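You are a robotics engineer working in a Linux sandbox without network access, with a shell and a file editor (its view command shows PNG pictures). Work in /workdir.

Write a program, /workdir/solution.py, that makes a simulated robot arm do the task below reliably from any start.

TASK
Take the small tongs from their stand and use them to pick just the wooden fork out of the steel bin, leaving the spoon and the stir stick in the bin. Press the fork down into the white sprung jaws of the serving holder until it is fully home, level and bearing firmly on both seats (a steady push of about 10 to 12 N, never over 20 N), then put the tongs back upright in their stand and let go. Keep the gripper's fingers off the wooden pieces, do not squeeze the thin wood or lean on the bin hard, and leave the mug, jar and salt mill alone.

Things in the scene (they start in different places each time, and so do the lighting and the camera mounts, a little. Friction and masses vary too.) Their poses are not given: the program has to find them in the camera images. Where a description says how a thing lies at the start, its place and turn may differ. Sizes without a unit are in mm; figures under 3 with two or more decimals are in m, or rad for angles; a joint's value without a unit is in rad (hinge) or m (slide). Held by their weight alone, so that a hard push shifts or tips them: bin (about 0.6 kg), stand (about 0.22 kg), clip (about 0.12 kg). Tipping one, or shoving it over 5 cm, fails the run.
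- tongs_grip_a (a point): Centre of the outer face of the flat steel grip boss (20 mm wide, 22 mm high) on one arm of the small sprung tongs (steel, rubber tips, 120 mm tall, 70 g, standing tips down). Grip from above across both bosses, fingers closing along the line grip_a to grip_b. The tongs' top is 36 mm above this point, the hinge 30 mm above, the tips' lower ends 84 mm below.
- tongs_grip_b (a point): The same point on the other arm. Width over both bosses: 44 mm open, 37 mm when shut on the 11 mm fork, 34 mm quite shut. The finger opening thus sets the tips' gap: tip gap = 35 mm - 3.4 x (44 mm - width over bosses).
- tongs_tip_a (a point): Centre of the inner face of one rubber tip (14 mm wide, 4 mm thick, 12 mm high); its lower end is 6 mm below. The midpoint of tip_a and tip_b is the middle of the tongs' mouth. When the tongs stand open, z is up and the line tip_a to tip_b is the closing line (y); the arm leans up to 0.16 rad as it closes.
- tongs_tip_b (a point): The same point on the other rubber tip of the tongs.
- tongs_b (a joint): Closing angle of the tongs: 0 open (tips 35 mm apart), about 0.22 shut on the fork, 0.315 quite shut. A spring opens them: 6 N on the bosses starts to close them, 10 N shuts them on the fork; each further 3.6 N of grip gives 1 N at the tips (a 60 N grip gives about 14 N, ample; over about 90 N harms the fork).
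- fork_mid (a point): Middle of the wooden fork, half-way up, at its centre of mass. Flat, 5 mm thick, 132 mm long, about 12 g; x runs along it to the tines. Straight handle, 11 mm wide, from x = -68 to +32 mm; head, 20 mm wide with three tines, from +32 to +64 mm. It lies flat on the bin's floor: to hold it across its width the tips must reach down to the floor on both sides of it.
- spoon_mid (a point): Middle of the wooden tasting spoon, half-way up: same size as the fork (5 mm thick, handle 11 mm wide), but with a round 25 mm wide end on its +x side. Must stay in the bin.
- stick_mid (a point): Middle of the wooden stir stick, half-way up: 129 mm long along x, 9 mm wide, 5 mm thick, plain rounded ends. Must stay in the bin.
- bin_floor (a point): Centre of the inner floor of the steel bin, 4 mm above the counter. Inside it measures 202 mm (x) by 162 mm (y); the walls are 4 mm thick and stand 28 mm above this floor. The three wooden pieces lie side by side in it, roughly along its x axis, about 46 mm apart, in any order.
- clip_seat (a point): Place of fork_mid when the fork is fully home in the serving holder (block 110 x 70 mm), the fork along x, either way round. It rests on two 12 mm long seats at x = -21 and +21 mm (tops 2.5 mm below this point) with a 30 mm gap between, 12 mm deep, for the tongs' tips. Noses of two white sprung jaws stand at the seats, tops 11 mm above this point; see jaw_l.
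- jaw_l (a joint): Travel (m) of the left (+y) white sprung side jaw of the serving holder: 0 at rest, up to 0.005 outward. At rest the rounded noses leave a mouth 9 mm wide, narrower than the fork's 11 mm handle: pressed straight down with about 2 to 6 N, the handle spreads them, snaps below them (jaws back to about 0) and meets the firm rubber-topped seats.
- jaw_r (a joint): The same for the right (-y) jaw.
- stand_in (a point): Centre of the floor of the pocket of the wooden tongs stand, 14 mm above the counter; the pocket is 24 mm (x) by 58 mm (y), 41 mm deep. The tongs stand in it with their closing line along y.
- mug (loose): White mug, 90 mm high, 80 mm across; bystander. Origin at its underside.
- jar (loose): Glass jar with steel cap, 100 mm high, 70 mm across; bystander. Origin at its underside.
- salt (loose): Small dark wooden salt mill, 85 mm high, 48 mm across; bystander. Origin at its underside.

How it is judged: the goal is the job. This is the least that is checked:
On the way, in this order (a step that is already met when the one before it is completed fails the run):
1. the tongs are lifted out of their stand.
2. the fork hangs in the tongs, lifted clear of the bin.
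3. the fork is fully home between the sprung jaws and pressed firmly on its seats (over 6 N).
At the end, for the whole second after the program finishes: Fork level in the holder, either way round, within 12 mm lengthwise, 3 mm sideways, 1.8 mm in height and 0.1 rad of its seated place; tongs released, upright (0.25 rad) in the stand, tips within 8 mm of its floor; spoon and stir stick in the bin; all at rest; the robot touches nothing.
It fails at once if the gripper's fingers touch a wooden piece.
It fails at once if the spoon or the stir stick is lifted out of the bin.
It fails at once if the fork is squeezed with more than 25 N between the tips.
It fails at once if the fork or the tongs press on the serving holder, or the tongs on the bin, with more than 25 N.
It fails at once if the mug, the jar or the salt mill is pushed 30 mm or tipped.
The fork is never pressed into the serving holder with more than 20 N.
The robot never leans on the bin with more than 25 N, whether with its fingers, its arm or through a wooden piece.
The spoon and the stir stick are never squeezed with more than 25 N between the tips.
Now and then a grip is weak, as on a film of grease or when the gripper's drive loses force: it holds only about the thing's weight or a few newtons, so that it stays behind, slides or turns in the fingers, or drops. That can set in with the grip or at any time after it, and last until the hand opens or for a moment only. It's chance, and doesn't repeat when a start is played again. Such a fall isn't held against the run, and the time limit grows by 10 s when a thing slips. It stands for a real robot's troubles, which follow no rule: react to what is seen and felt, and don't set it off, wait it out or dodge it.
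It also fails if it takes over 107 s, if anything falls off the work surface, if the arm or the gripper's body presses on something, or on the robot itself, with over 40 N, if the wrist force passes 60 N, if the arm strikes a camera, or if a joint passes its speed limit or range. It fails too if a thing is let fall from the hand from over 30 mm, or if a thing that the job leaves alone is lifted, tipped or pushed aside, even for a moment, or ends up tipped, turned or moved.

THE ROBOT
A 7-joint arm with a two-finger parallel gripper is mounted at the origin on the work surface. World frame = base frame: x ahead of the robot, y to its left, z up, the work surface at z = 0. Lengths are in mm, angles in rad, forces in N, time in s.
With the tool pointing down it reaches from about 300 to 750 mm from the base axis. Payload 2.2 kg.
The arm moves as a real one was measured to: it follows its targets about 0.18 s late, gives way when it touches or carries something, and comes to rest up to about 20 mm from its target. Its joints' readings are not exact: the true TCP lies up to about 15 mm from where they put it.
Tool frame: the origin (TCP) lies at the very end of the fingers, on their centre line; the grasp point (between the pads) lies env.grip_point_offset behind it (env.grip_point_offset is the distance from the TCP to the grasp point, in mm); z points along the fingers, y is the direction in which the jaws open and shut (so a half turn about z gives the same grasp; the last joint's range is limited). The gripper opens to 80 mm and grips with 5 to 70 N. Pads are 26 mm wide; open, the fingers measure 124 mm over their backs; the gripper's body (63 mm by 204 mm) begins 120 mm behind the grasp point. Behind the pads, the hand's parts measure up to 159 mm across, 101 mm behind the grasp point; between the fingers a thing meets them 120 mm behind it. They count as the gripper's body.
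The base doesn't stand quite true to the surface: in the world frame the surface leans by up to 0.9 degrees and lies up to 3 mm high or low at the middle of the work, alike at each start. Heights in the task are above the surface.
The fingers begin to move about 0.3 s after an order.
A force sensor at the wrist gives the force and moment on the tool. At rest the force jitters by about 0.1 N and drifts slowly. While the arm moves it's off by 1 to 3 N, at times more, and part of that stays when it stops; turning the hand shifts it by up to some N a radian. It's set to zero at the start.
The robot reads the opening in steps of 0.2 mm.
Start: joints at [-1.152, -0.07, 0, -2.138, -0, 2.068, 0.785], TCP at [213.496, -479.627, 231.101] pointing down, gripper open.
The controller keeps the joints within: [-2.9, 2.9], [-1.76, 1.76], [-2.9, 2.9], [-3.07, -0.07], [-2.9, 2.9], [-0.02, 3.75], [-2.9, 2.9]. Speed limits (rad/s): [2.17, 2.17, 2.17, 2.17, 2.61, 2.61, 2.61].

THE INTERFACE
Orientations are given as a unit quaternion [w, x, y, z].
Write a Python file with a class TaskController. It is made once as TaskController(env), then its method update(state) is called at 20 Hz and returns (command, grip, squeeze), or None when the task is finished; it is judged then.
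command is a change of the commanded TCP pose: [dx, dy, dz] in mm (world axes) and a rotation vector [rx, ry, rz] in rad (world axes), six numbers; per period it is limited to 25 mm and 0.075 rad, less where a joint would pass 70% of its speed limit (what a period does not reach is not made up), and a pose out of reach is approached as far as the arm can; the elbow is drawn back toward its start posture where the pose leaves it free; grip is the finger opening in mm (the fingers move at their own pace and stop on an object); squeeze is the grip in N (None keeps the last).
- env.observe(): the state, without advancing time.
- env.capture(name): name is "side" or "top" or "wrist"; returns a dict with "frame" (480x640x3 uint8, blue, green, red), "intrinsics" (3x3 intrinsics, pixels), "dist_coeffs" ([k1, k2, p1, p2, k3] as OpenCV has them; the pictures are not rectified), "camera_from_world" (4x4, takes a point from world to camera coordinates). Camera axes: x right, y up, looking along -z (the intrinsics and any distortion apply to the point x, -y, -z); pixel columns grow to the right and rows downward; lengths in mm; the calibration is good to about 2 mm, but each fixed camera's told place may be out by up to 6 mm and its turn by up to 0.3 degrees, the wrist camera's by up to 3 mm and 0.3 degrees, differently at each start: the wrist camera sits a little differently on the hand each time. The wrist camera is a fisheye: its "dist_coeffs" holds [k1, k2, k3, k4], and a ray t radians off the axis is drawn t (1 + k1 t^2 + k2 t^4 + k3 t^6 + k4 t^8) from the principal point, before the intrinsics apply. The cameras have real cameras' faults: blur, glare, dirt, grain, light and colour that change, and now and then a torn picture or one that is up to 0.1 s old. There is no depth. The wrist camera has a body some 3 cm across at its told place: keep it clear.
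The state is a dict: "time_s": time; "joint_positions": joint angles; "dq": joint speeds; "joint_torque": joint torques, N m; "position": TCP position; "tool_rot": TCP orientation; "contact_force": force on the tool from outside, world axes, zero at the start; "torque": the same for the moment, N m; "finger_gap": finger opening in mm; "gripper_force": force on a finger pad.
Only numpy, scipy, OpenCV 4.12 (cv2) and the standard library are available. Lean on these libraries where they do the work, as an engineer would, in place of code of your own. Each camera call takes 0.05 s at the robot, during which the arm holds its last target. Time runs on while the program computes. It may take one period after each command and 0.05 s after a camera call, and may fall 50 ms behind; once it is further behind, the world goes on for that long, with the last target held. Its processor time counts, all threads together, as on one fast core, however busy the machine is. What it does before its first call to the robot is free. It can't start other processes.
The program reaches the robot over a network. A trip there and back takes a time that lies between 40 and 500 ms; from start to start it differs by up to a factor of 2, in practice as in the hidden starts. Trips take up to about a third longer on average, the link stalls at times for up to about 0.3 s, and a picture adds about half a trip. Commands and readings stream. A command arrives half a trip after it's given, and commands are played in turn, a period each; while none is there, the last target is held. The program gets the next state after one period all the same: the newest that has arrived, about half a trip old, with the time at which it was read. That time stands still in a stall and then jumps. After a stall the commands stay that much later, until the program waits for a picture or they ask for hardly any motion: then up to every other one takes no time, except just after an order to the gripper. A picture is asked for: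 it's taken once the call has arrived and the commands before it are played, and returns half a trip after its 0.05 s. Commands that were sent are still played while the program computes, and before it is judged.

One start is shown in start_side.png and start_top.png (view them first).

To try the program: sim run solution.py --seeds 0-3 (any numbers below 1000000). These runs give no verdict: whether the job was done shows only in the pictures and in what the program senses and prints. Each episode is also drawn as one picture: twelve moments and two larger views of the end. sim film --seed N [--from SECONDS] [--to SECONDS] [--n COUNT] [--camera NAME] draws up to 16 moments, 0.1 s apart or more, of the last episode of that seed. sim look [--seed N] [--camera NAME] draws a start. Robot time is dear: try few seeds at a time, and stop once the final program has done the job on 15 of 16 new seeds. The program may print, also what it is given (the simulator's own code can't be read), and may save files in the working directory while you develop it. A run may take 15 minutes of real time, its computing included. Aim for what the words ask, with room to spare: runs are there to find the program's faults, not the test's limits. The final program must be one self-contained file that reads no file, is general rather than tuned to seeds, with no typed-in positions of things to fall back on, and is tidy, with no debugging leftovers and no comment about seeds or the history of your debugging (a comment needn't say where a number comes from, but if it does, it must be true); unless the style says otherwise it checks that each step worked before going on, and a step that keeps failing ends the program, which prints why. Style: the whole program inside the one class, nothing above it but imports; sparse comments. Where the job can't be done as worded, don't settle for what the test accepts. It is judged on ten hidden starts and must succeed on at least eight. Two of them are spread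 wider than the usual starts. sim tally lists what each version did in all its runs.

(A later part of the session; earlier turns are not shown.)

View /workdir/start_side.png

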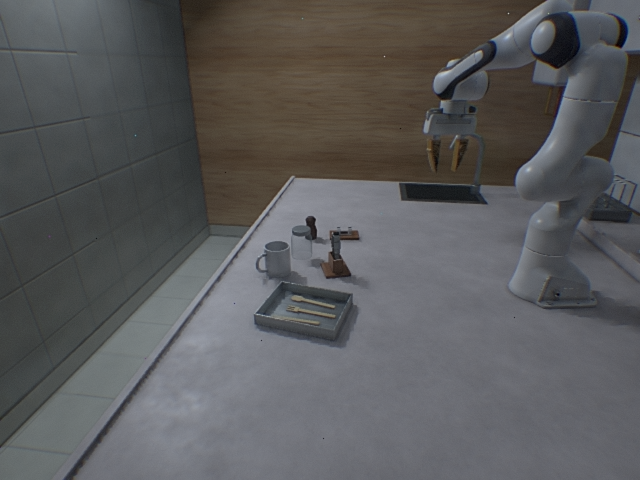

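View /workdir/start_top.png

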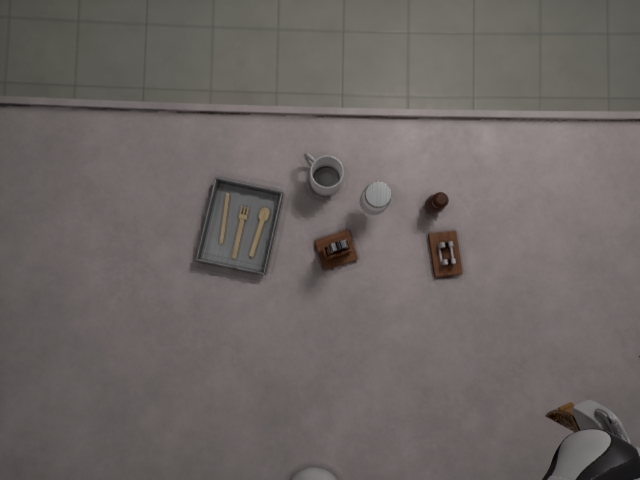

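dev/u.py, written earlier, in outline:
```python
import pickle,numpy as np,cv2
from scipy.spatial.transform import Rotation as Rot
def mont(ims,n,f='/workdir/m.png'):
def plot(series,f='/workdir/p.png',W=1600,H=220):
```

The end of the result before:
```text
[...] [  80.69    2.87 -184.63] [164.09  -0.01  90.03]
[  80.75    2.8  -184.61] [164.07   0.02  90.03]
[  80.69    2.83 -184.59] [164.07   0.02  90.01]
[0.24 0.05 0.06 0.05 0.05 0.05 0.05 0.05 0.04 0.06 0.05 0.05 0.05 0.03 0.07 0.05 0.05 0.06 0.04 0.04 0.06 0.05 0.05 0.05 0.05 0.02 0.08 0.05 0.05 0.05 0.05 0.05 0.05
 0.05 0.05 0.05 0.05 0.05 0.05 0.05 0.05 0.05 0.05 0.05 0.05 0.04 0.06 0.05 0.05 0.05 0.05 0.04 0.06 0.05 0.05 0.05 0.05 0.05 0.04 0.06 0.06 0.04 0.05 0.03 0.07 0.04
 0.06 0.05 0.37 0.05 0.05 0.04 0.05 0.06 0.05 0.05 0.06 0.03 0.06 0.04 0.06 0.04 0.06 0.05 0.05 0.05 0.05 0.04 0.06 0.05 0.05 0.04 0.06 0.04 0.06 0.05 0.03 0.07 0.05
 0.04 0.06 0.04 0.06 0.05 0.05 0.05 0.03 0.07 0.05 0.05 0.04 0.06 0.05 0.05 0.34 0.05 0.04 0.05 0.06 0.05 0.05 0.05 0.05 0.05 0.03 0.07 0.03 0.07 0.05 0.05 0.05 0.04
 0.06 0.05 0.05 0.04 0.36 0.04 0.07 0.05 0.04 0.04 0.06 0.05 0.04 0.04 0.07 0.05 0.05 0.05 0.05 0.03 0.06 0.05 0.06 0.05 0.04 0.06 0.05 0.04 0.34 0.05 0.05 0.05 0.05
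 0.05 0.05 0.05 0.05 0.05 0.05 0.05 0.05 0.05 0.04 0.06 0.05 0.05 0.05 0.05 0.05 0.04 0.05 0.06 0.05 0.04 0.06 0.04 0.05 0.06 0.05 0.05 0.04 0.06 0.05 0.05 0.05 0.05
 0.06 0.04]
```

```bash
cd /workdir/dev; cat > id.py <<'E'
from u import *
log,pics=pickle.load(open('../data/e1.pkl','rb'))
t=np.array([l[0]['time_s'] for l in log]);Q=np.array([l[0]['joint_positions'] for l in log])
q0=np.array([-1.152,-.07,0,-2.138,0,2.068,.785]);R45=Rot.from_euler('z',-.785).as_matrix()
p0,R0,_=fk(q0,312.3);print(p0)
dP=p0-log[0][0]['position'];dR=Rot.from_quat(log[0][0]['tool_rot'],scalar_first=True).inv()*Rot.from_matrix(R0@R45)
def ik(k):
    q=q0.copy();out=[]
    for l in log:
        P=l[1]+dP;R=Rot.from_rotvec(l[2])*dR
        for it in range(3):
            p,r,J=fk(q,312.3);e=np.r_[P-p,(R*Rot.from_matrix(r@R45).inv()).as_rotvec()];Ji=np.linalg.pinv(J)
            q=q+Ji@e+(k*(np.eye(7)-Ji@J)@(q0-q) if it==0 else 0)
        out.append(q)
    return np.array(out)
if __name__=='__main__':
  Qs={k:ik(k) for k in (0.02,.1,.3)}
  d=9
  plot([('j%d'%(j+1),t[d:],np.clip(np.array([Qs[k][:-d,j]-Q[d:,j] for k in Qs]).T*1000,-40,40)) for j in range(7)],H=170)
  Qc=Qs[.1];n=-270
  plot([('j%d'%(j+1),t[n:],(np.c_[Qc[n:,j],Q[n:,j]]-Q[n,j])*1000) for j in range(7)],f='../m.png',H=170)
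E
python3 id.py
```

View /workdir/p.png

View /workdir/m.png

```text
[ 213.52 -479.68  231.05]
```

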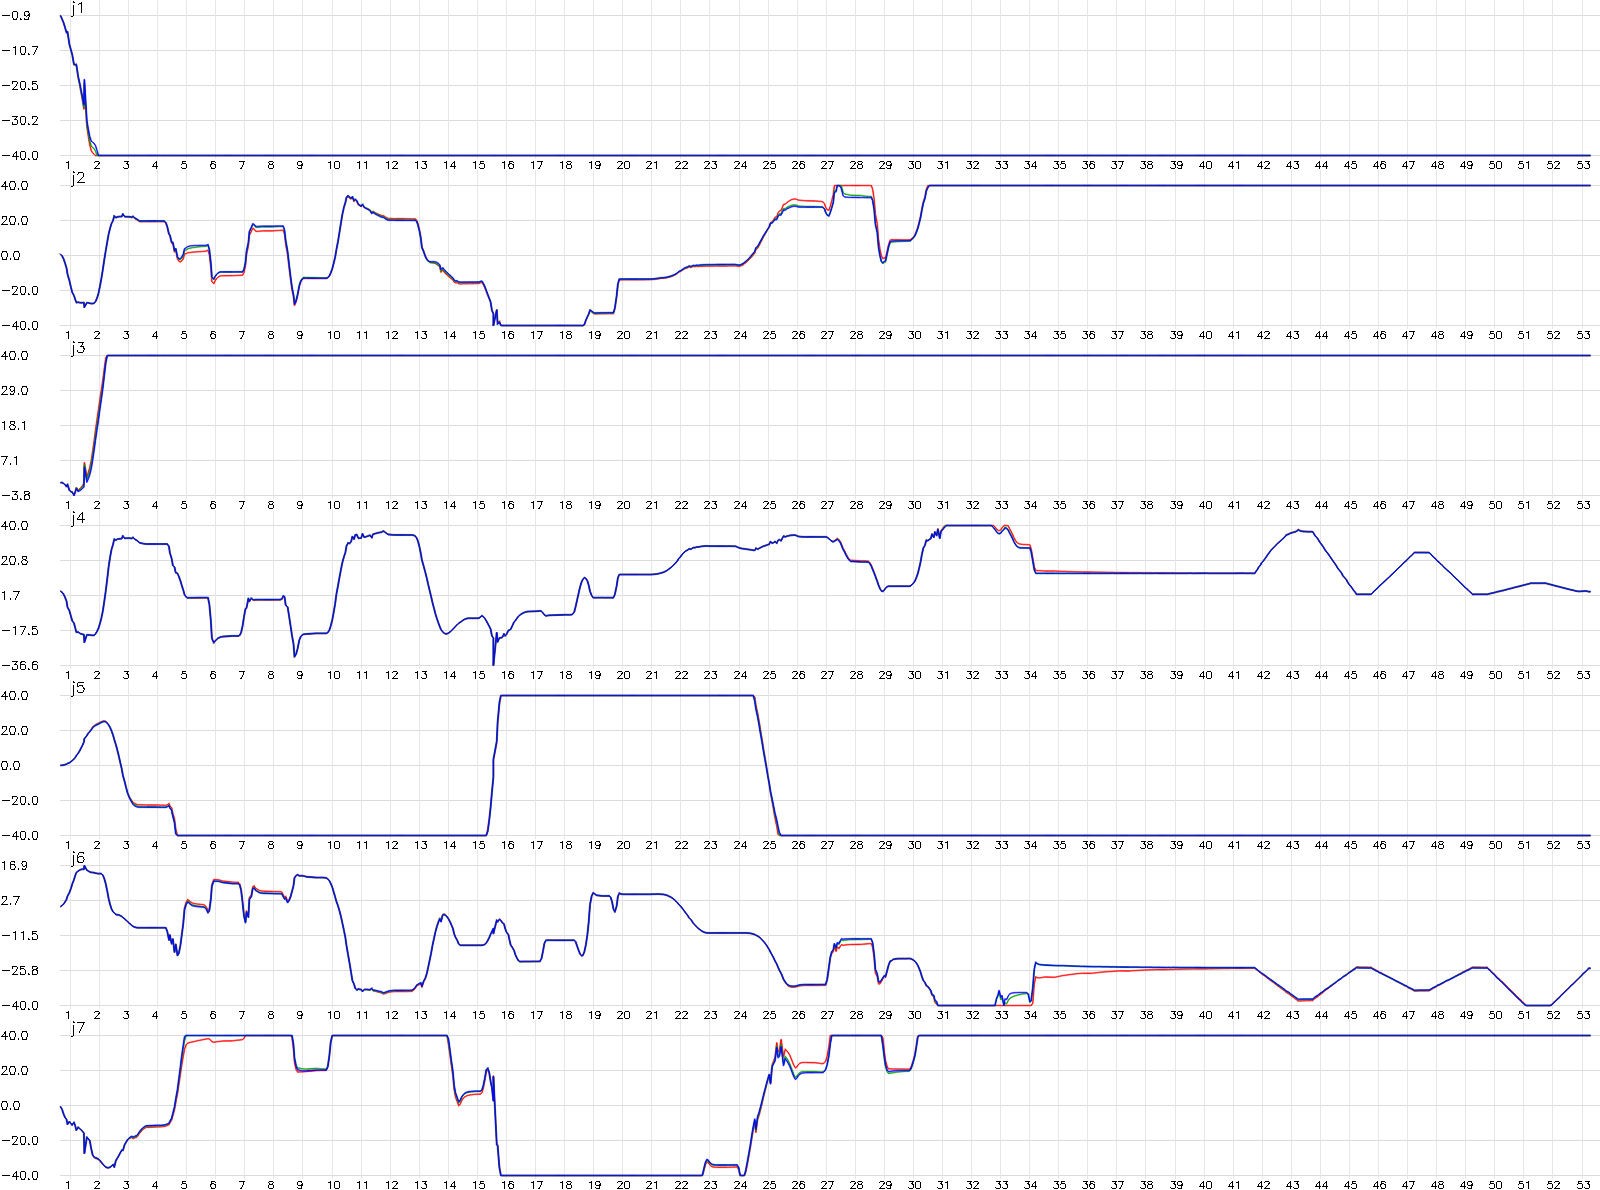

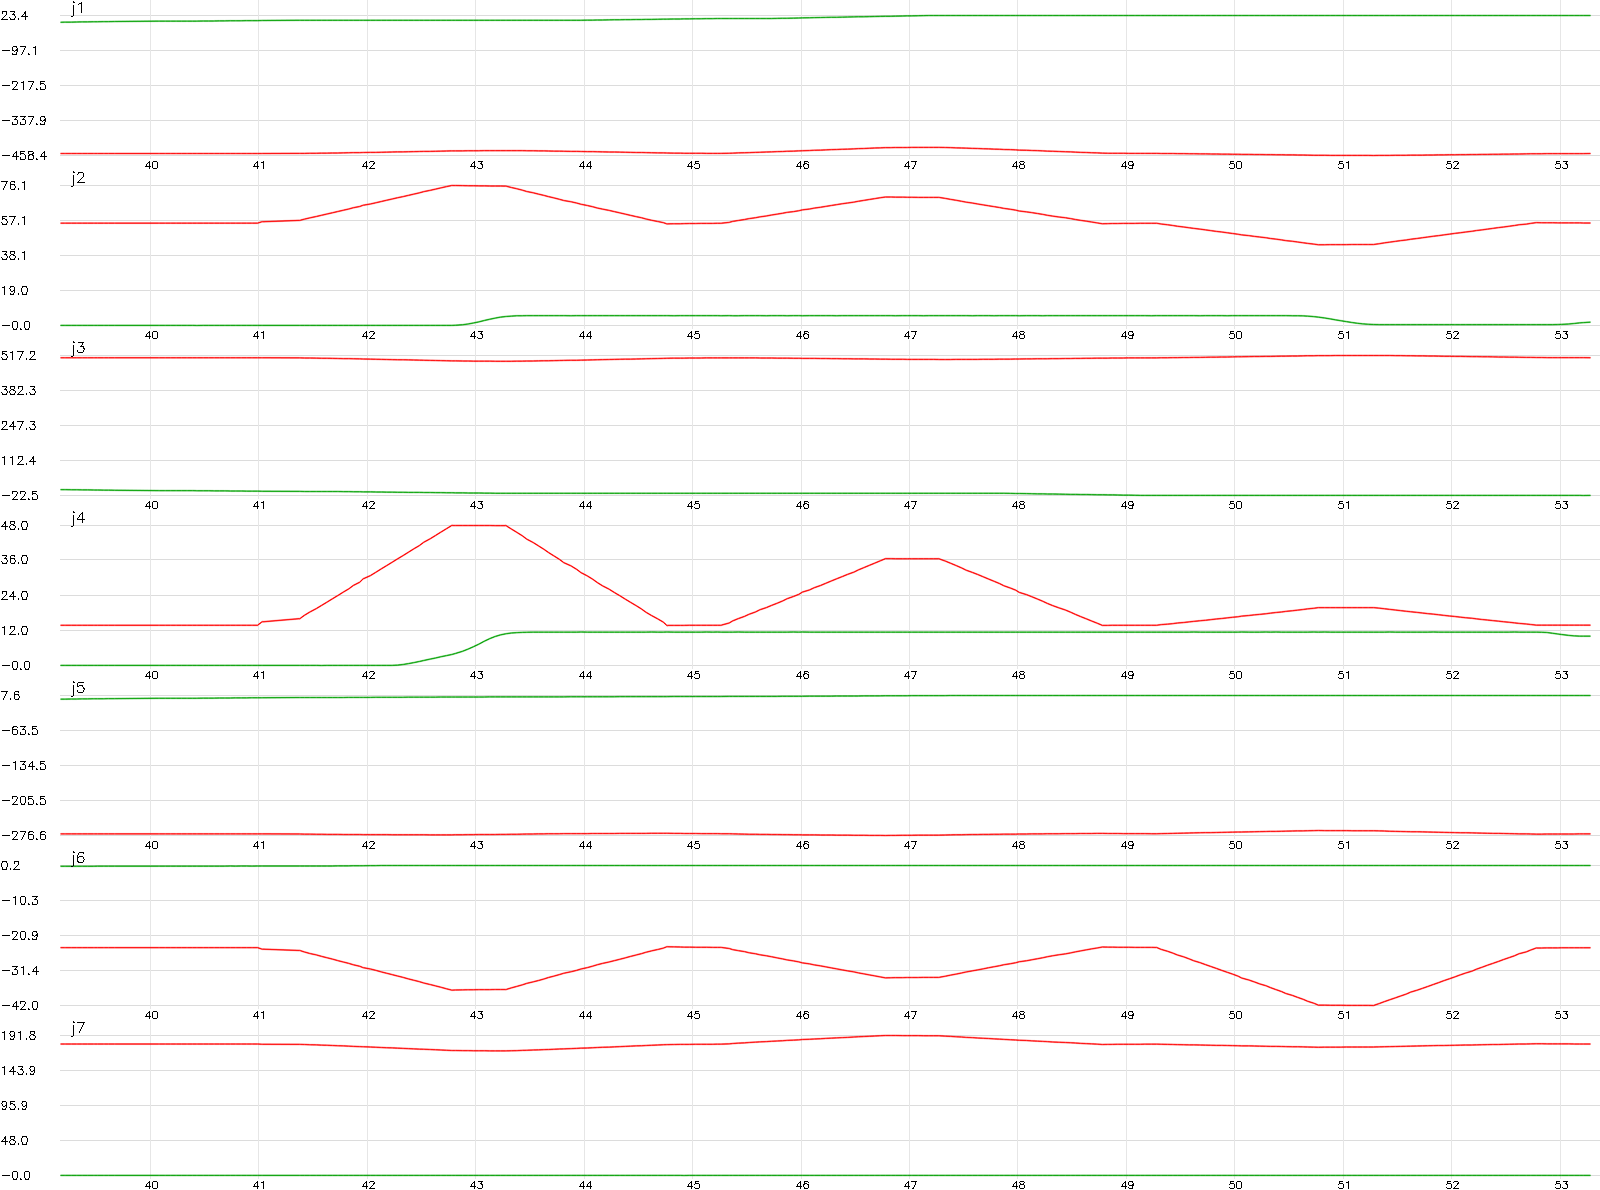

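```bash
cd /workdir/dev; cat > id2.py <<'E'
from id import *
for k in (0,0.0005,.001,.002,.004):
    Qc=ik(k);print(k,np.std(Qc[:-9]-Q[9:],0)*1000)
T=np.array([l[0]['joint_torque'] for l in log]);n=-400
plot([('tau%d'%(j+1),t[n:],T[n:,j]) for j in range(7)]+[('q',t[n:],(Q[n:]-Q[n])*1000),('q3',t,Q[:,[2,4]])],H=150)
E
python3 id2.py
```

View /workdir/p.png

```text
[ 213.52 -479.68  231.05]
0 [165.52  57.22 198.49  18.17 187.57  26.95 123.01]
0.0005 [161.34  54.97 191.77  18.11 182.43  25.56 120.05]
0.001 [157.77  52.99 185.87  18.06 177.68  24.38 117.29]
0.002 [152.33  49.79 176.47  17.96 169.67  22.57 112.6 ]
0.004 [145.79  45.53 164.48  17.78 158.83  20.32 106.19]
```

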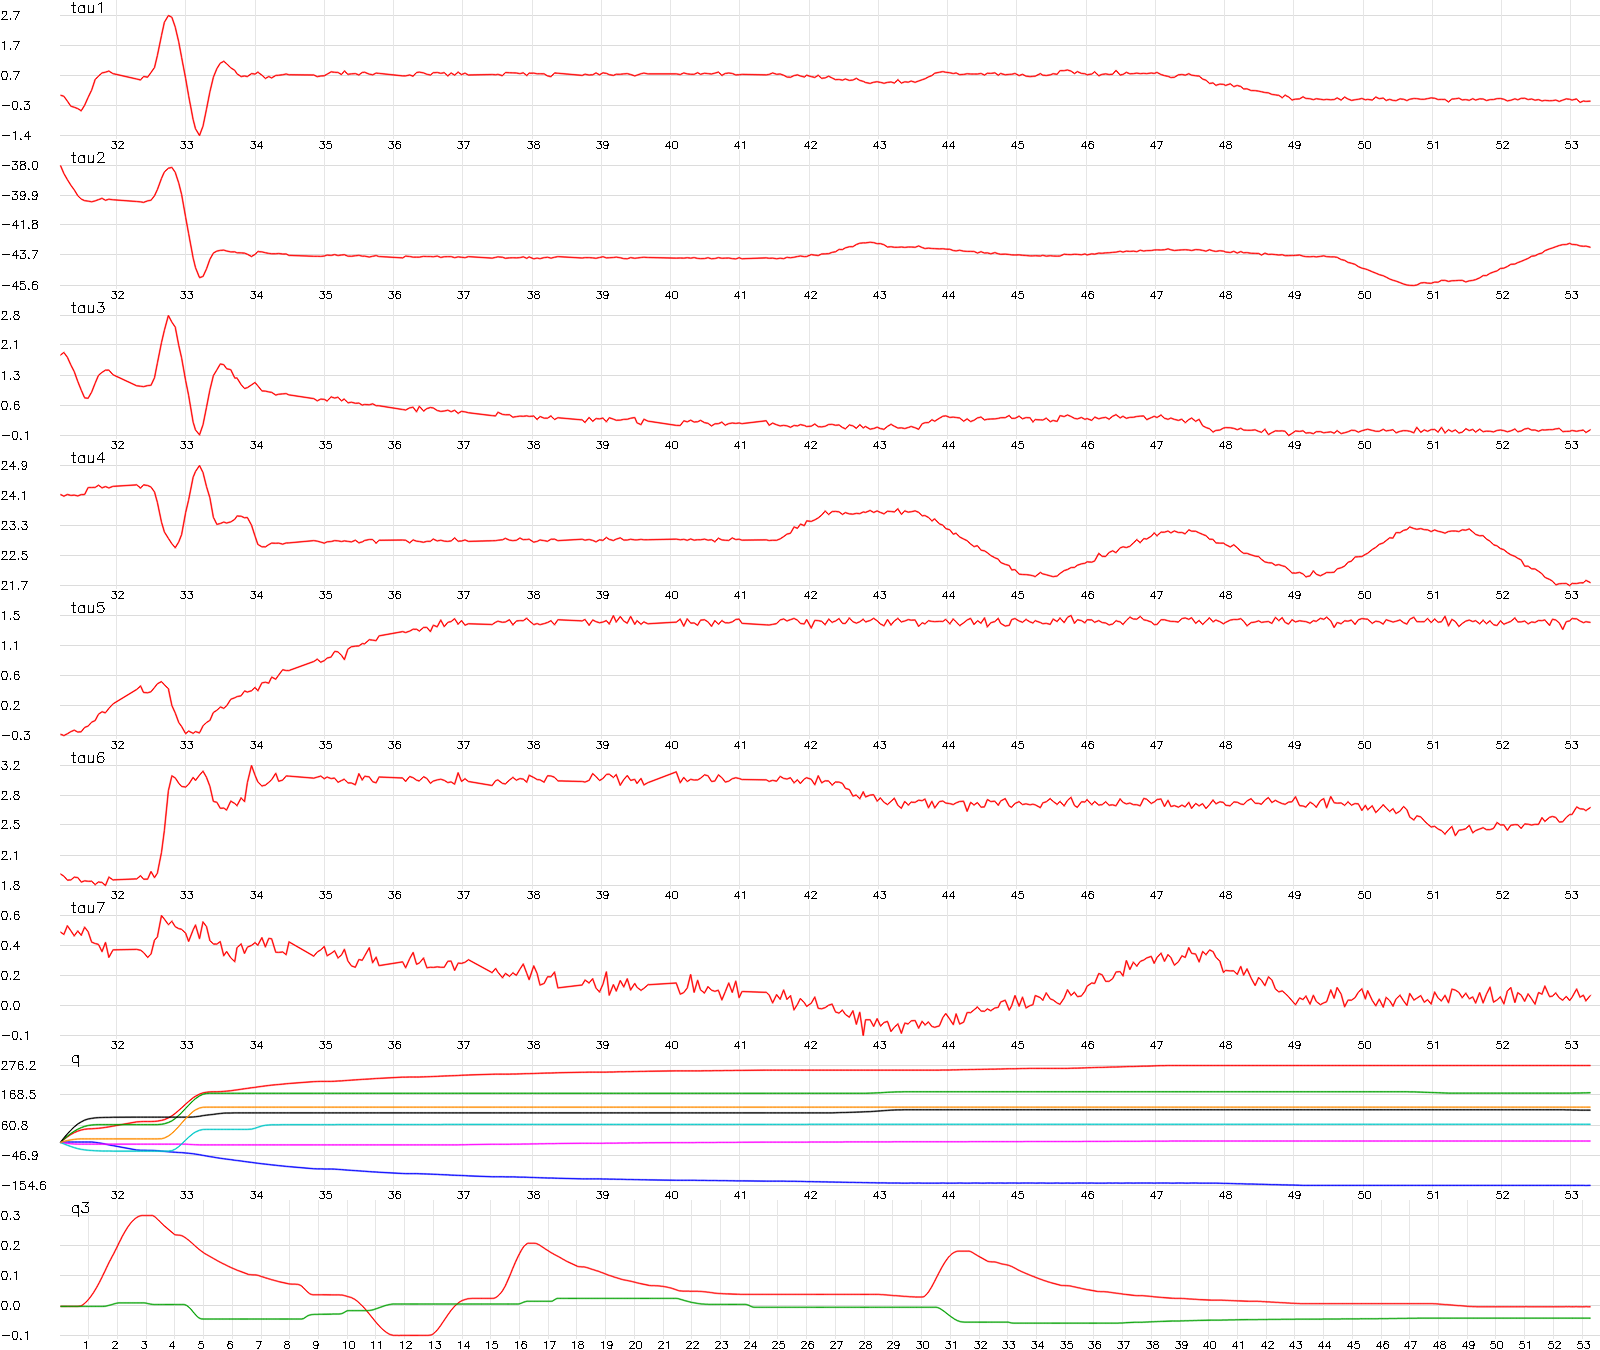

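```bash
cd /workdir/dev; cat > id2.py <<'E'
from id import *
from scipy.optimize import least_squares
def ik(k,mode):
    q=q0.copy();out=[]
    for l in log:
        P=l[1]+dP;R=Rot.from_rotvec(l[2])*dR
        for it in range(2):
            p,r,J=fk(q,312.3);e=np.r_[P-p,(R*Rot.from_matrix(r@R45).inv()).as_rotvec()];Ji=np.linalg.pinv(J)
            w=np.array([0,0,1,0,0,0,0]) if mode==0 else np.array([0,0,1,0,1,0,0])
            q=q+Ji@e+(k*(np.eye(7)-Ji@J)@(w*(q0-q)) if it==0 else 0)
        out.append(q)
    return np.array(out)
if __name__=='__main__':
  for m in (0,1):
   for k in (.02,.03,.04,.05,.06):
    Qc=ik(k,m);print(m,k,np.std(Qc[:-9]-Q[9:],0)*1000)
E
python3 id2.py
```

```text
[ 213.52 -479.68  231.05]
0 0.02 [19.25 14.12 20.52 16.89 16.29 12.94 17.16]
0 0.03 [ 8.35 14.05  8.15 16.89 13.49 13.01 15.85]
0 0.04 [ 9.07 14.02  7.27 16.89 13.21 13.03 15.98]
0 0.05 [15.62 13.99 14.33 16.89 13.53 13.04 16.41]
0 0.06 [21.57 13.95 20.67 16.89 13.99 13.04 16.87]
1 0.02 [21.34 14.1  21.8  16.89 16.55 12.99 16.17]
1 0.03 [10.09 14.04  8.76 16.89 14.63 13.03 15.39]
1 0.04 [10.7  14.01  8.36 16.89 14.62 13.05 15.78]
1 0.05 [16.81 13.97 15.28 16.89 15.02 13.05 16.35]
1 0.06 [22.51 13.94 21.47 16.89 15.49 13.04 16.89]
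```

```bash
cd /workdir/dev; cat > id3.py <<'E'
from id2 import *
Qc=ik(.035,0);T=np.array([l[0]['joint_torque'] for l in log]);V=np.array([l[0]['dq'] for l in log])
def frames(q):
    T=np.eye(4);o=[]
    for (a,d,al),t in zip(DH,q):
        ca,sa,ct,st=np.cos(al),np.sin(al),np.cos(t),np.sin(t)
        T=T@np.array([[ct,-st,0,a/1e3],[st*ca,ct*ca,-sa,-d*sa/1e3],[st*sa,ct*sa,ca,d*ca/1e3],[0,0,0,1]]);o.append(T)
    return o
def Yg(q):
    F=frames(q);Y=np.zeros((7,7,4))
    for j in range(7):
        z=F[j][:3,2]
        for i in range(j,7):
            Y[j,i,3]=np.cross(z,F[i][:3,3]-F[j][:3,3])[2]
            Y[j,i,:3]=np.cross(z,F[i][:3,:3].T)[:,2]
    return Y.reshape(7,28)*9.81
G=np.array([Yg(q) for q in Q])
for L in (107,312.3):
  Js=np.array([fk(q,L)[2] for q in Q]);Js[:,:3]/=1e3
  for d in (3,4,5,6,7):
    I=[i for i in range(12,len(t)) if t[i]-t[i-12]<.7]
    A=[];b=[]
    for i in I:
        e=Qc[i-d]-Q[i];J=Js[i];v=V[i]
        A.append(np.c_[np.diag(e),J[:3].T@J[:3]@e,J[3:].T@J[3:]@e,-np.diag(v),-J[:3].T@J[:3]@v,-J[3:].T@J[3:]@v,np.eye(7),G[i]]);b.append(T[i])
    A=np.vstack(A);b=np.hstack(b);x=np.linalg.lstsq(A,b,rcond=1e-7)[0];r=(A@x-b).reshape(-1,7)
    print(L,d,r.std(0),x[:9],x[9:18])
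    if L==312.3 and d==5: X=x
fr=T-G@X[25:]-X[18:25]
for j in range(7):
    print(j,[ (round(np.median(fr[m,j]),2),m.sum()) for m in ((V[:,j]>.005)&(V[:,j]<.1),(V[:,j]<-.005)&(V[:,j]>-.1))])
E
python3 id3.py
```

```text
[ 213.52 -479.68  231.05]
107 3 [0.43 0.37 0.28 0.37 0.17 0.2  0.24] [ 39.3   29.26  28.11  22.39  40.31  18.64  10.28 109.51   0.84] [11.03  5.72  6.01  4.84  7.59  2.23  2.26 16.98  0.05]
107 4 [0.4  0.29 0.28 0.28 0.14 0.15 0.18] [ 44.04  31.16  34.66  25.12  41.46  21.49  12.97 174.75   3.23] [10.64  5.99  6.96  5.56  7.21  2.54  2.46 24.24  0.55]
107 5 [0.37 0.18 0.28 0.17 0.13 0.1  0.12] [ 45.36  31.42  40.64  25.83  42.17  24.18  14.01 273.23   6.36] [ 8.76  5.9   6.18  5.56  6.43  2.56  2.08 31.86  0.95]
107 6 [0.35 0.14 0.3  0.1  0.13 0.06 0.09] [ 43.08  31.89  40.67  24.98  43.46  25.82  13.41 367.66   8.33] [ 5.58  5.79  2.43  4.88  5.31  2.04  1.35 31.63  0.88]
107 7 [0.39 0.27 0.35 0.18 0.14 0.07 0.11] [ 41.28  34.45  33.08  25.5   44.56  25.44  12.92 381.8    8.09] [ 2.35  5.33 -2.45  3.79  3.32  0.92  0.67 17.71  0.41]
312.3 3 [0.41 0.38 0.29 0.4  0.19 0.16 0.24] [42.42 36.18 31.97 19.57 38.49 19.88 10.33 82.68  0.76] [11.15  6.95  6.51  4.23  7.72  2.89  2.3  11.57  0.  ]
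312.3 4 [0.39 0.3  0.3  0.33 0.18 0.13 0.19] [ 48.67  42.57  38.09  22.4   39.75  22.64  13.47 114.59   2.53] [10.62  7.9   6.84  4.99  7.46  3.24  2.6  13.87  0.36]
312.3 5 [0.38 0.24 0.31 0.28 0.16 0.11 0.13] [ 52.29  49.31  40.87  24.75  40.96  24.66  15.48 147.16   4.33] [ 8.72  8.44  5.19  5.24  6.8   3.15  2.37 14.14  0.56]
312.3 6 [0.39 0.27 0.34 0.25 0.16 0.11 0.11] [ 52.96  54.75  37.18  26.96  42.46  25.23  15.9  162.58   5.  ] [ 5.81  8.05  1.59  4.88  5.55  2.43  1.69 10.24  0.42]
312.3 7 [0.42 0.37 0.37 0.27 0.16 0.1  0.12] [ 52.43  56.4   29.48  29.22  43.19  24.38  15.51 152.96   4.76] [ 2.73  6.24 -2.13  3.87  3.33  1.23  0.87  3.29  0.14]
0 [(np.float64(0.21), np.int64(368)), (np.float64(-1.37), np.int64(44))]
1 [(np.float64(0.38), np.int64(127)), (np.float64(-1.82), np.int64(58))]
2 [(np.float64(0.96), np.int64(56)), (np.float64(-0.4), np.int64(371))]
3 [(np.float64(1.68), np.int64(126)), (np.float64(-0.36), np.int64(80))]
4 [(np.float64(0.84), np.int64(55)), (np.float64(-0.83), np.int64(67))]
5 [(np.float64(0.55), np.int64(83)), (np.float64(-0.52), np.int64(91))]
6 [(np.float64(0.42), np.int64(53)), (np.float64(-0.59), np.int64(51))]
```

```bash
cd /workdir/dev; cat >> u.py <<'E'
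def zoom(c,u,v,h=100,k=4,g=None):
    im=c['frame'] if isinstance(c,dict) else c
    im=cv2.getRectSubPix(im,(2*h,2*h),(u-.5,v-.5));im=cv2.resize(im,None,fx=k,fy=k,interpolation=cv2.INTER_CUBIC)
    return np.uint8(np.clip(im*(g or 230/np.percentile(im,99)),0,255))
E
python3 - <<'E'
from u import *
log,pics=pickle.load(open('../data/e1.pkl','rb'));D={c['tag']:c for c in pics}
mont([zoom(D['H70b'],365,190,80,4),zoom(D['H70c'],330,310,80,4),zoom(D['S100d'],545,240,80,4),zoom(D['S100d'],345,370,80,4),zoom(D['H200'],120,190,80,4),zoom(D['S160c'],300,255,80,4),zoom(D['S160'],335,215,80,4),zoom(D['F100'],350,190,80,4),zoom(D['g44'],310,310,80,4)],3)
E
```

View /workdir/m.png

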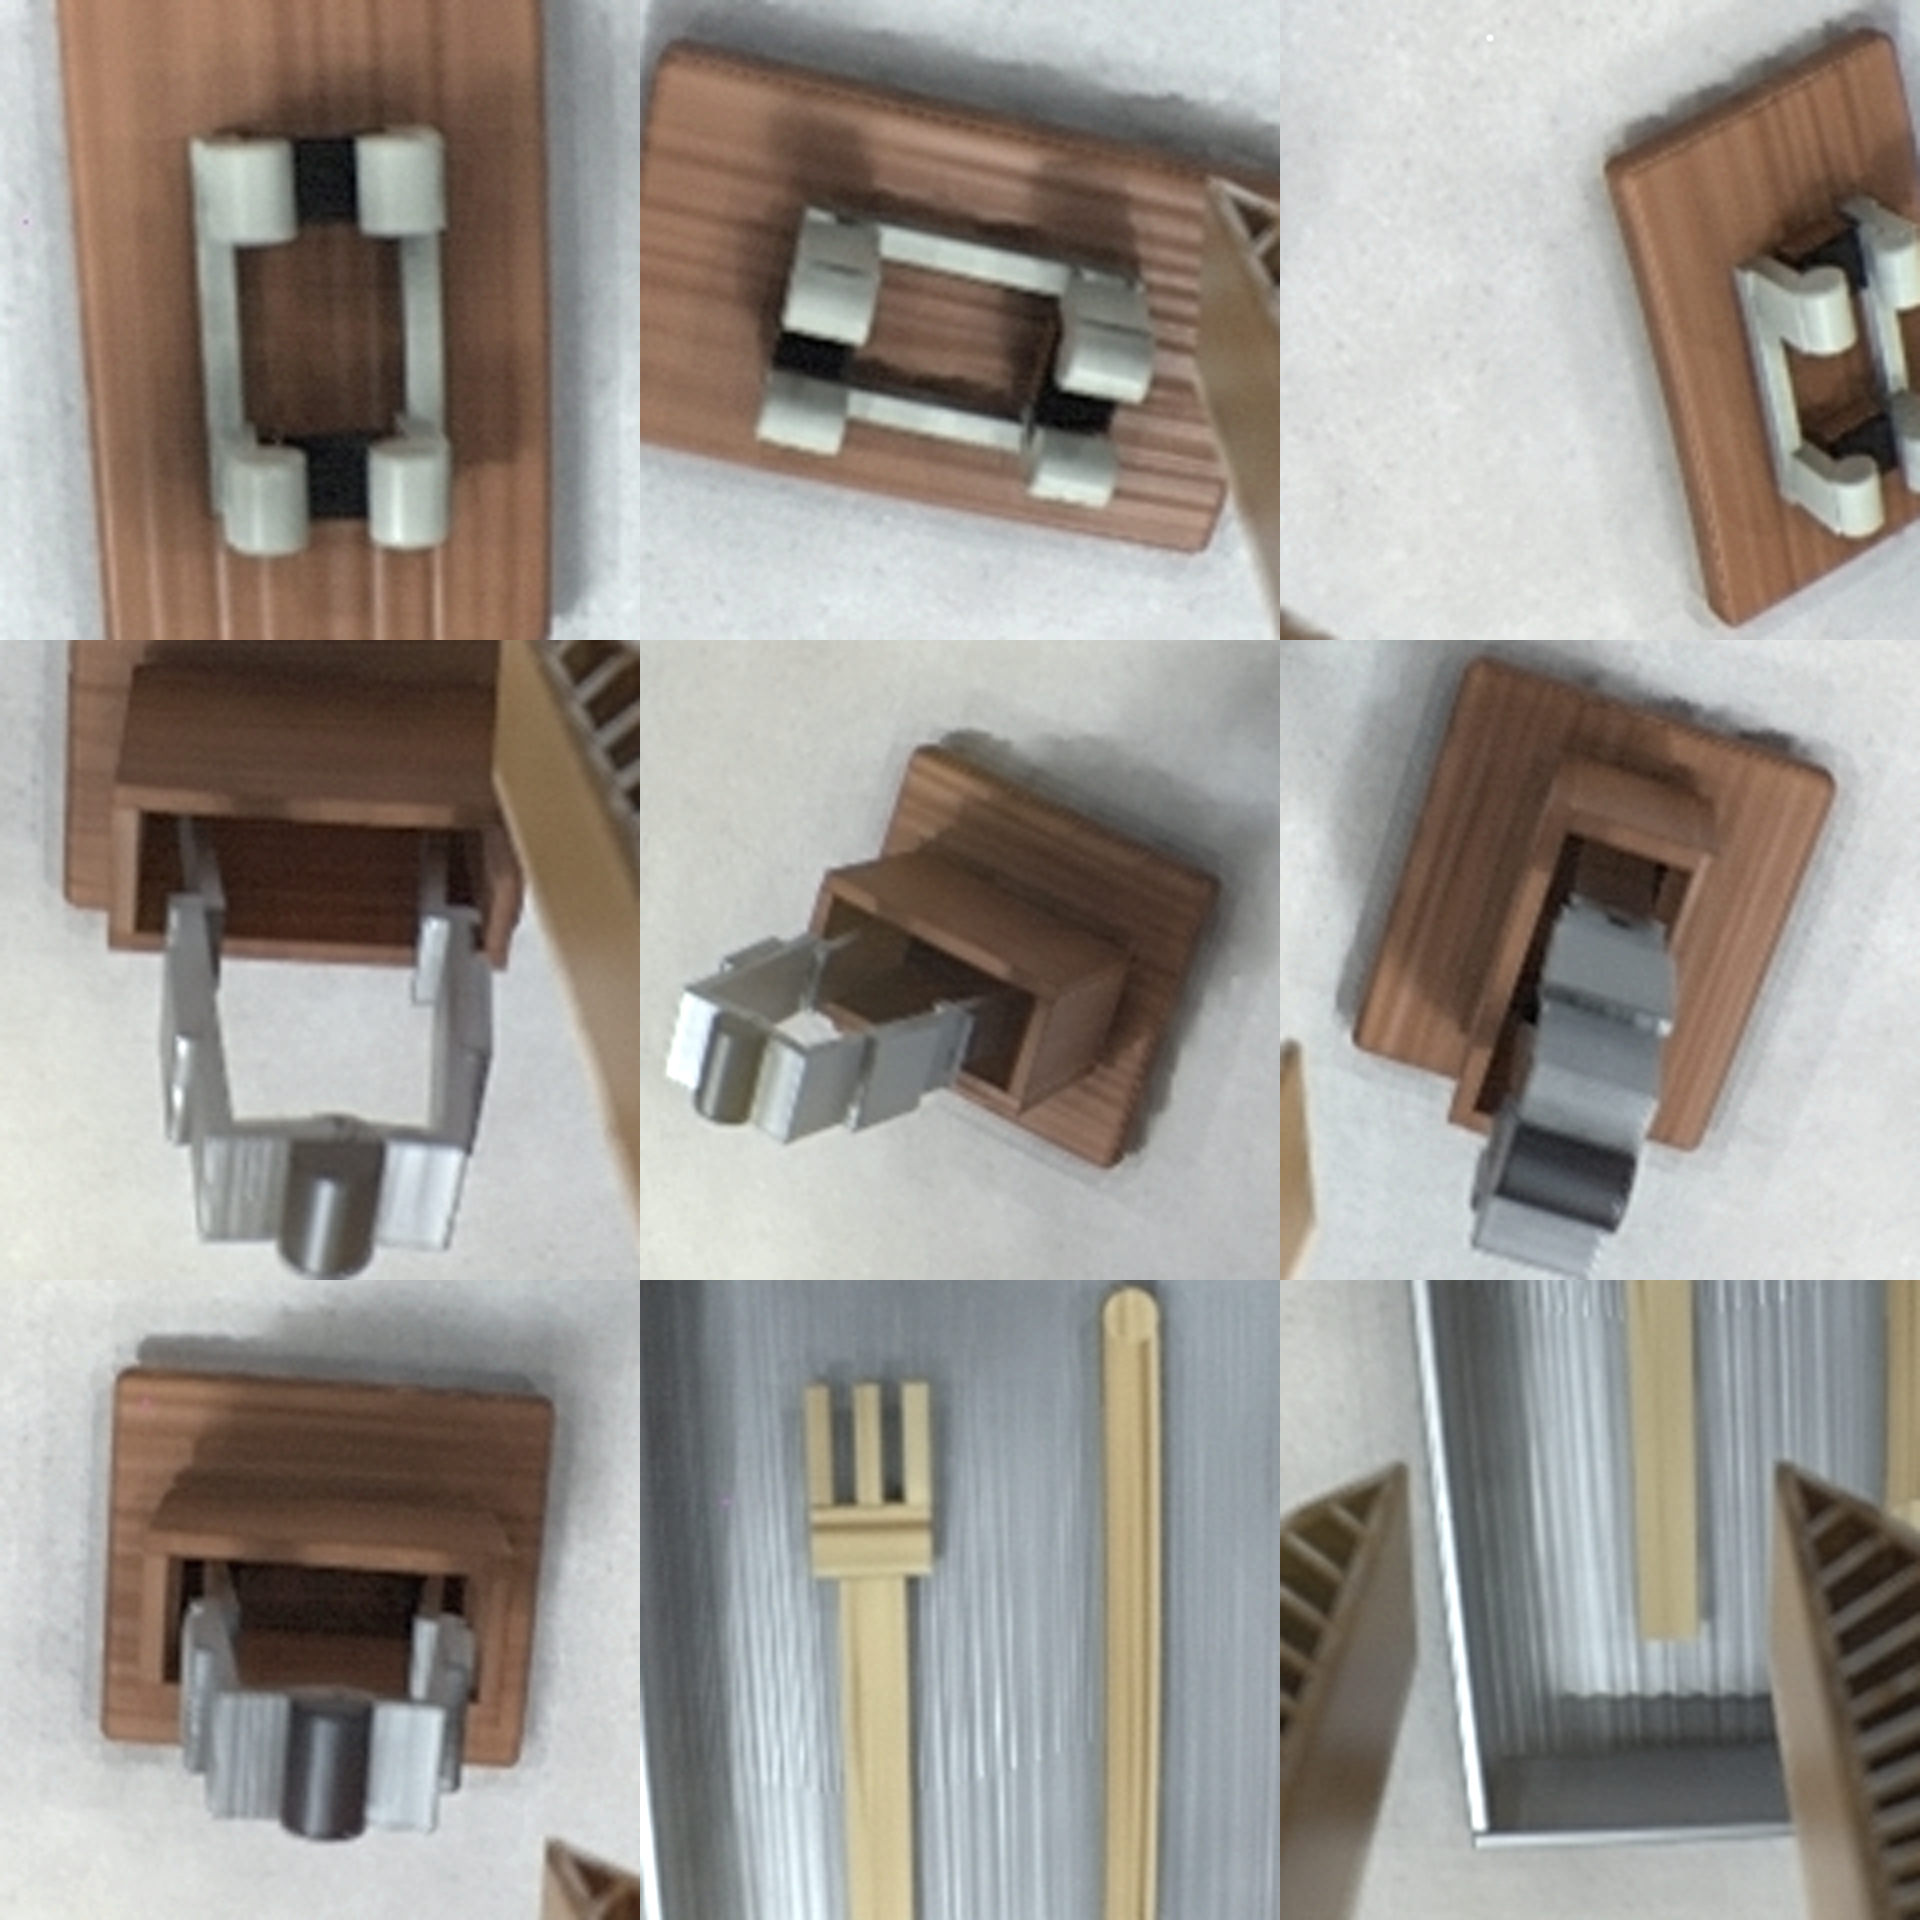

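```bash
cd /workdir/dev; cat > arm.py <<'E'
from u import *
q0=np.array([-1.152,-.07,0,-2.138,0,2.068,.785]);R45=Rot.from_euler('z',-.785).as_matrix()
MS=[4.97,.647,3.23,3.59,1.226,1.667,.7355+1.0];CM=[(0,0,-.048),(0,-.029,0),(.0275,.039,-.0665),(-.053,.104,.027),(-.012,.041,-.038),(.06,-.014,-.01),(0,0,.12)]
IN=[.009,.02,.03,.025,.025,.005,.012]
def mass(q):
    T=np.eye(4);Z=[];O=[];M=np.eye(7)*.1
    for i,((a,d,al),t) in enumerate(zip(DH,q)):
        ca,sa,ct,st=np.cos(al),np.sin(al),np.cos(t),np.sin(t)
        T=T@np.array([[ct,-st,0,a/1e3],[st*ca,ct*ca,-sa,-d*sa/1e3],[st*sa,ct*sa,ca,d*ca/1e3],[0,0,0,1]]);Z.append(T[:3,2]);O.append(T[:3,3])
        c=T[:3,:3]@CM[i]+T[:3,3];Jv=np.cross(Z,c-np.array(O));Jw=np.array(Z)
        M[:i+1,:i+1]+=MS[i]*Jv@Jv.T+IN[i]*Jw@Jw.T
    return M
KQ=np.diag([40,30,50,25,35,25,10.]);DQ=np.diag([4,6,5,5,3,2,1.]);KX=np.diag([400,400,400,15,15,15.]);DX=np.diag([37,37,37,2,2,2.])
class Arm:
    def __init__(s,f=(.8,1.1,.7,1.,.83,.53,.5),q=q0,bias=(-.35,-.4,0,.3,0,0,0)):
        s.q=q.copy();s.qc=q.copy();s.v=np.zeros(7);s.f=np.array(f);s.P,r,_=fk(q,312.3);s.R=Rot.from_matrix(r@R45);s.fr=np.zeros(7);s.bias=np.array(bias);s.ext=lambda p:np.zeros(3);s.F=np.zeros(3)
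    def step(s,c):
        s.P=s.P+c[:3];s.R=Rot.from_rotvec(c[3:])*s.R;q=s.qc;old=q
        for it in range(2):
            p,r,J=fk(q,312.3);e=np.r_[s.P-p,(s.R*Rot.from_matrix(r@R45).inv()).as_rotvec()];Ji=np.linalg.pinv(J)
            q=q+Ji@e+(.035*(np.eye(7)-Ji@J)[:,2]*(-q[2]) if it==0 else 0)
        s.qc=q;J=fk(s.q,107)[2];J[:3]/=1e3;K=KQ+J.T@KX@J;D=DQ+J.T@DX@J;M=mass(s.q);h=.01
        p,_,Jt=fk(s.q,312.3);qa=s.q.copy()
        A=np.linalg.inv(M+h*D)
        for k in range(5):
            s.F=s.ext(p+Jt[:3]@(s.q-qa))
            s.tau=K@(old+(q-old)*(k+1)/5-s.q)
            v=A@(M@s.v+h*(s.tau-s.bias+Jt[:3].T@s.F/1e3+s.fr))
            for it in range(6):
                for j in range(7):
                    n=np.clip(s.fr[j]-v[j]/(A[j,j]*h),-s.f[j],s.f[j]);v+=A[:,j]*h*(n-s.fr[j]);s.fr[j]=n
            s.v=v;s.q=s.q+h*v
    def state(s,t):
        p,r,_=fk(s.q,312.3)
        return dict(time_s=t,joint_positions=s.q.copy(),dq=s.v.copy(),position=p,tool_rot=Rot.from_matrix(r@R45).as_quat(scalar_first=True),contact_force=s.F.copy(),finger_gap=80.,gripper_force=0.)
if __name__=='__main__':
    log,pics=pickle.load(open('../data/e1.pkl','rb'));a=Arm();S=[];pc=log[0][0]['position'];pr=Rot.from_quat(log[0][0]['tool_rot'],scalar_first=True)
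    for l in log:
        r=Rot.from_rotvec(l[2]);a.step(np.r_[l[1]-pc,(r*pr.inv()).as_rotvec()]);pc=l[1];pr=r;S.append(a.state(0))
    P=np.array([l[0]['position'] for l in log]);Ps=np.array([s['position'] for s in S]);t=np.array([l[0]['time_s'] for l in log]);C=np.array([l[1] for l in log])
    for d in range(3,9):print(d,np.median(abs(P[d:]-Ps[:-d]),0),np.std(P[d:]-Ps[:-d],0))
    d=5;plot([('xyz'[k],t[d+4:],np.clip(np.c_[P[d+4:,k]-C[:-d-4,k],Ps[4:-d,k]-C[:-d-4,k]],-15,15)) for k in range(3)],H=300)
E
python3 arm.py
```

View /workdir/p.png

```text
3 [1.3  0.99 4.05] [5.39 8.06 5.24]
4 [1.23 0.98 4.01] [3.75 5.51 3.53]
5 [1.13 0.83 3.93] [2.13 3.01 1.83]
6 [1.05 0.79 3.94] [0.78 1.13 0.75]
7 [1.04 0.89 3.93] [1.5  2.67 2.05]
8 [1.08 0.86 4.04] [3.08 5.16 3.75]
```

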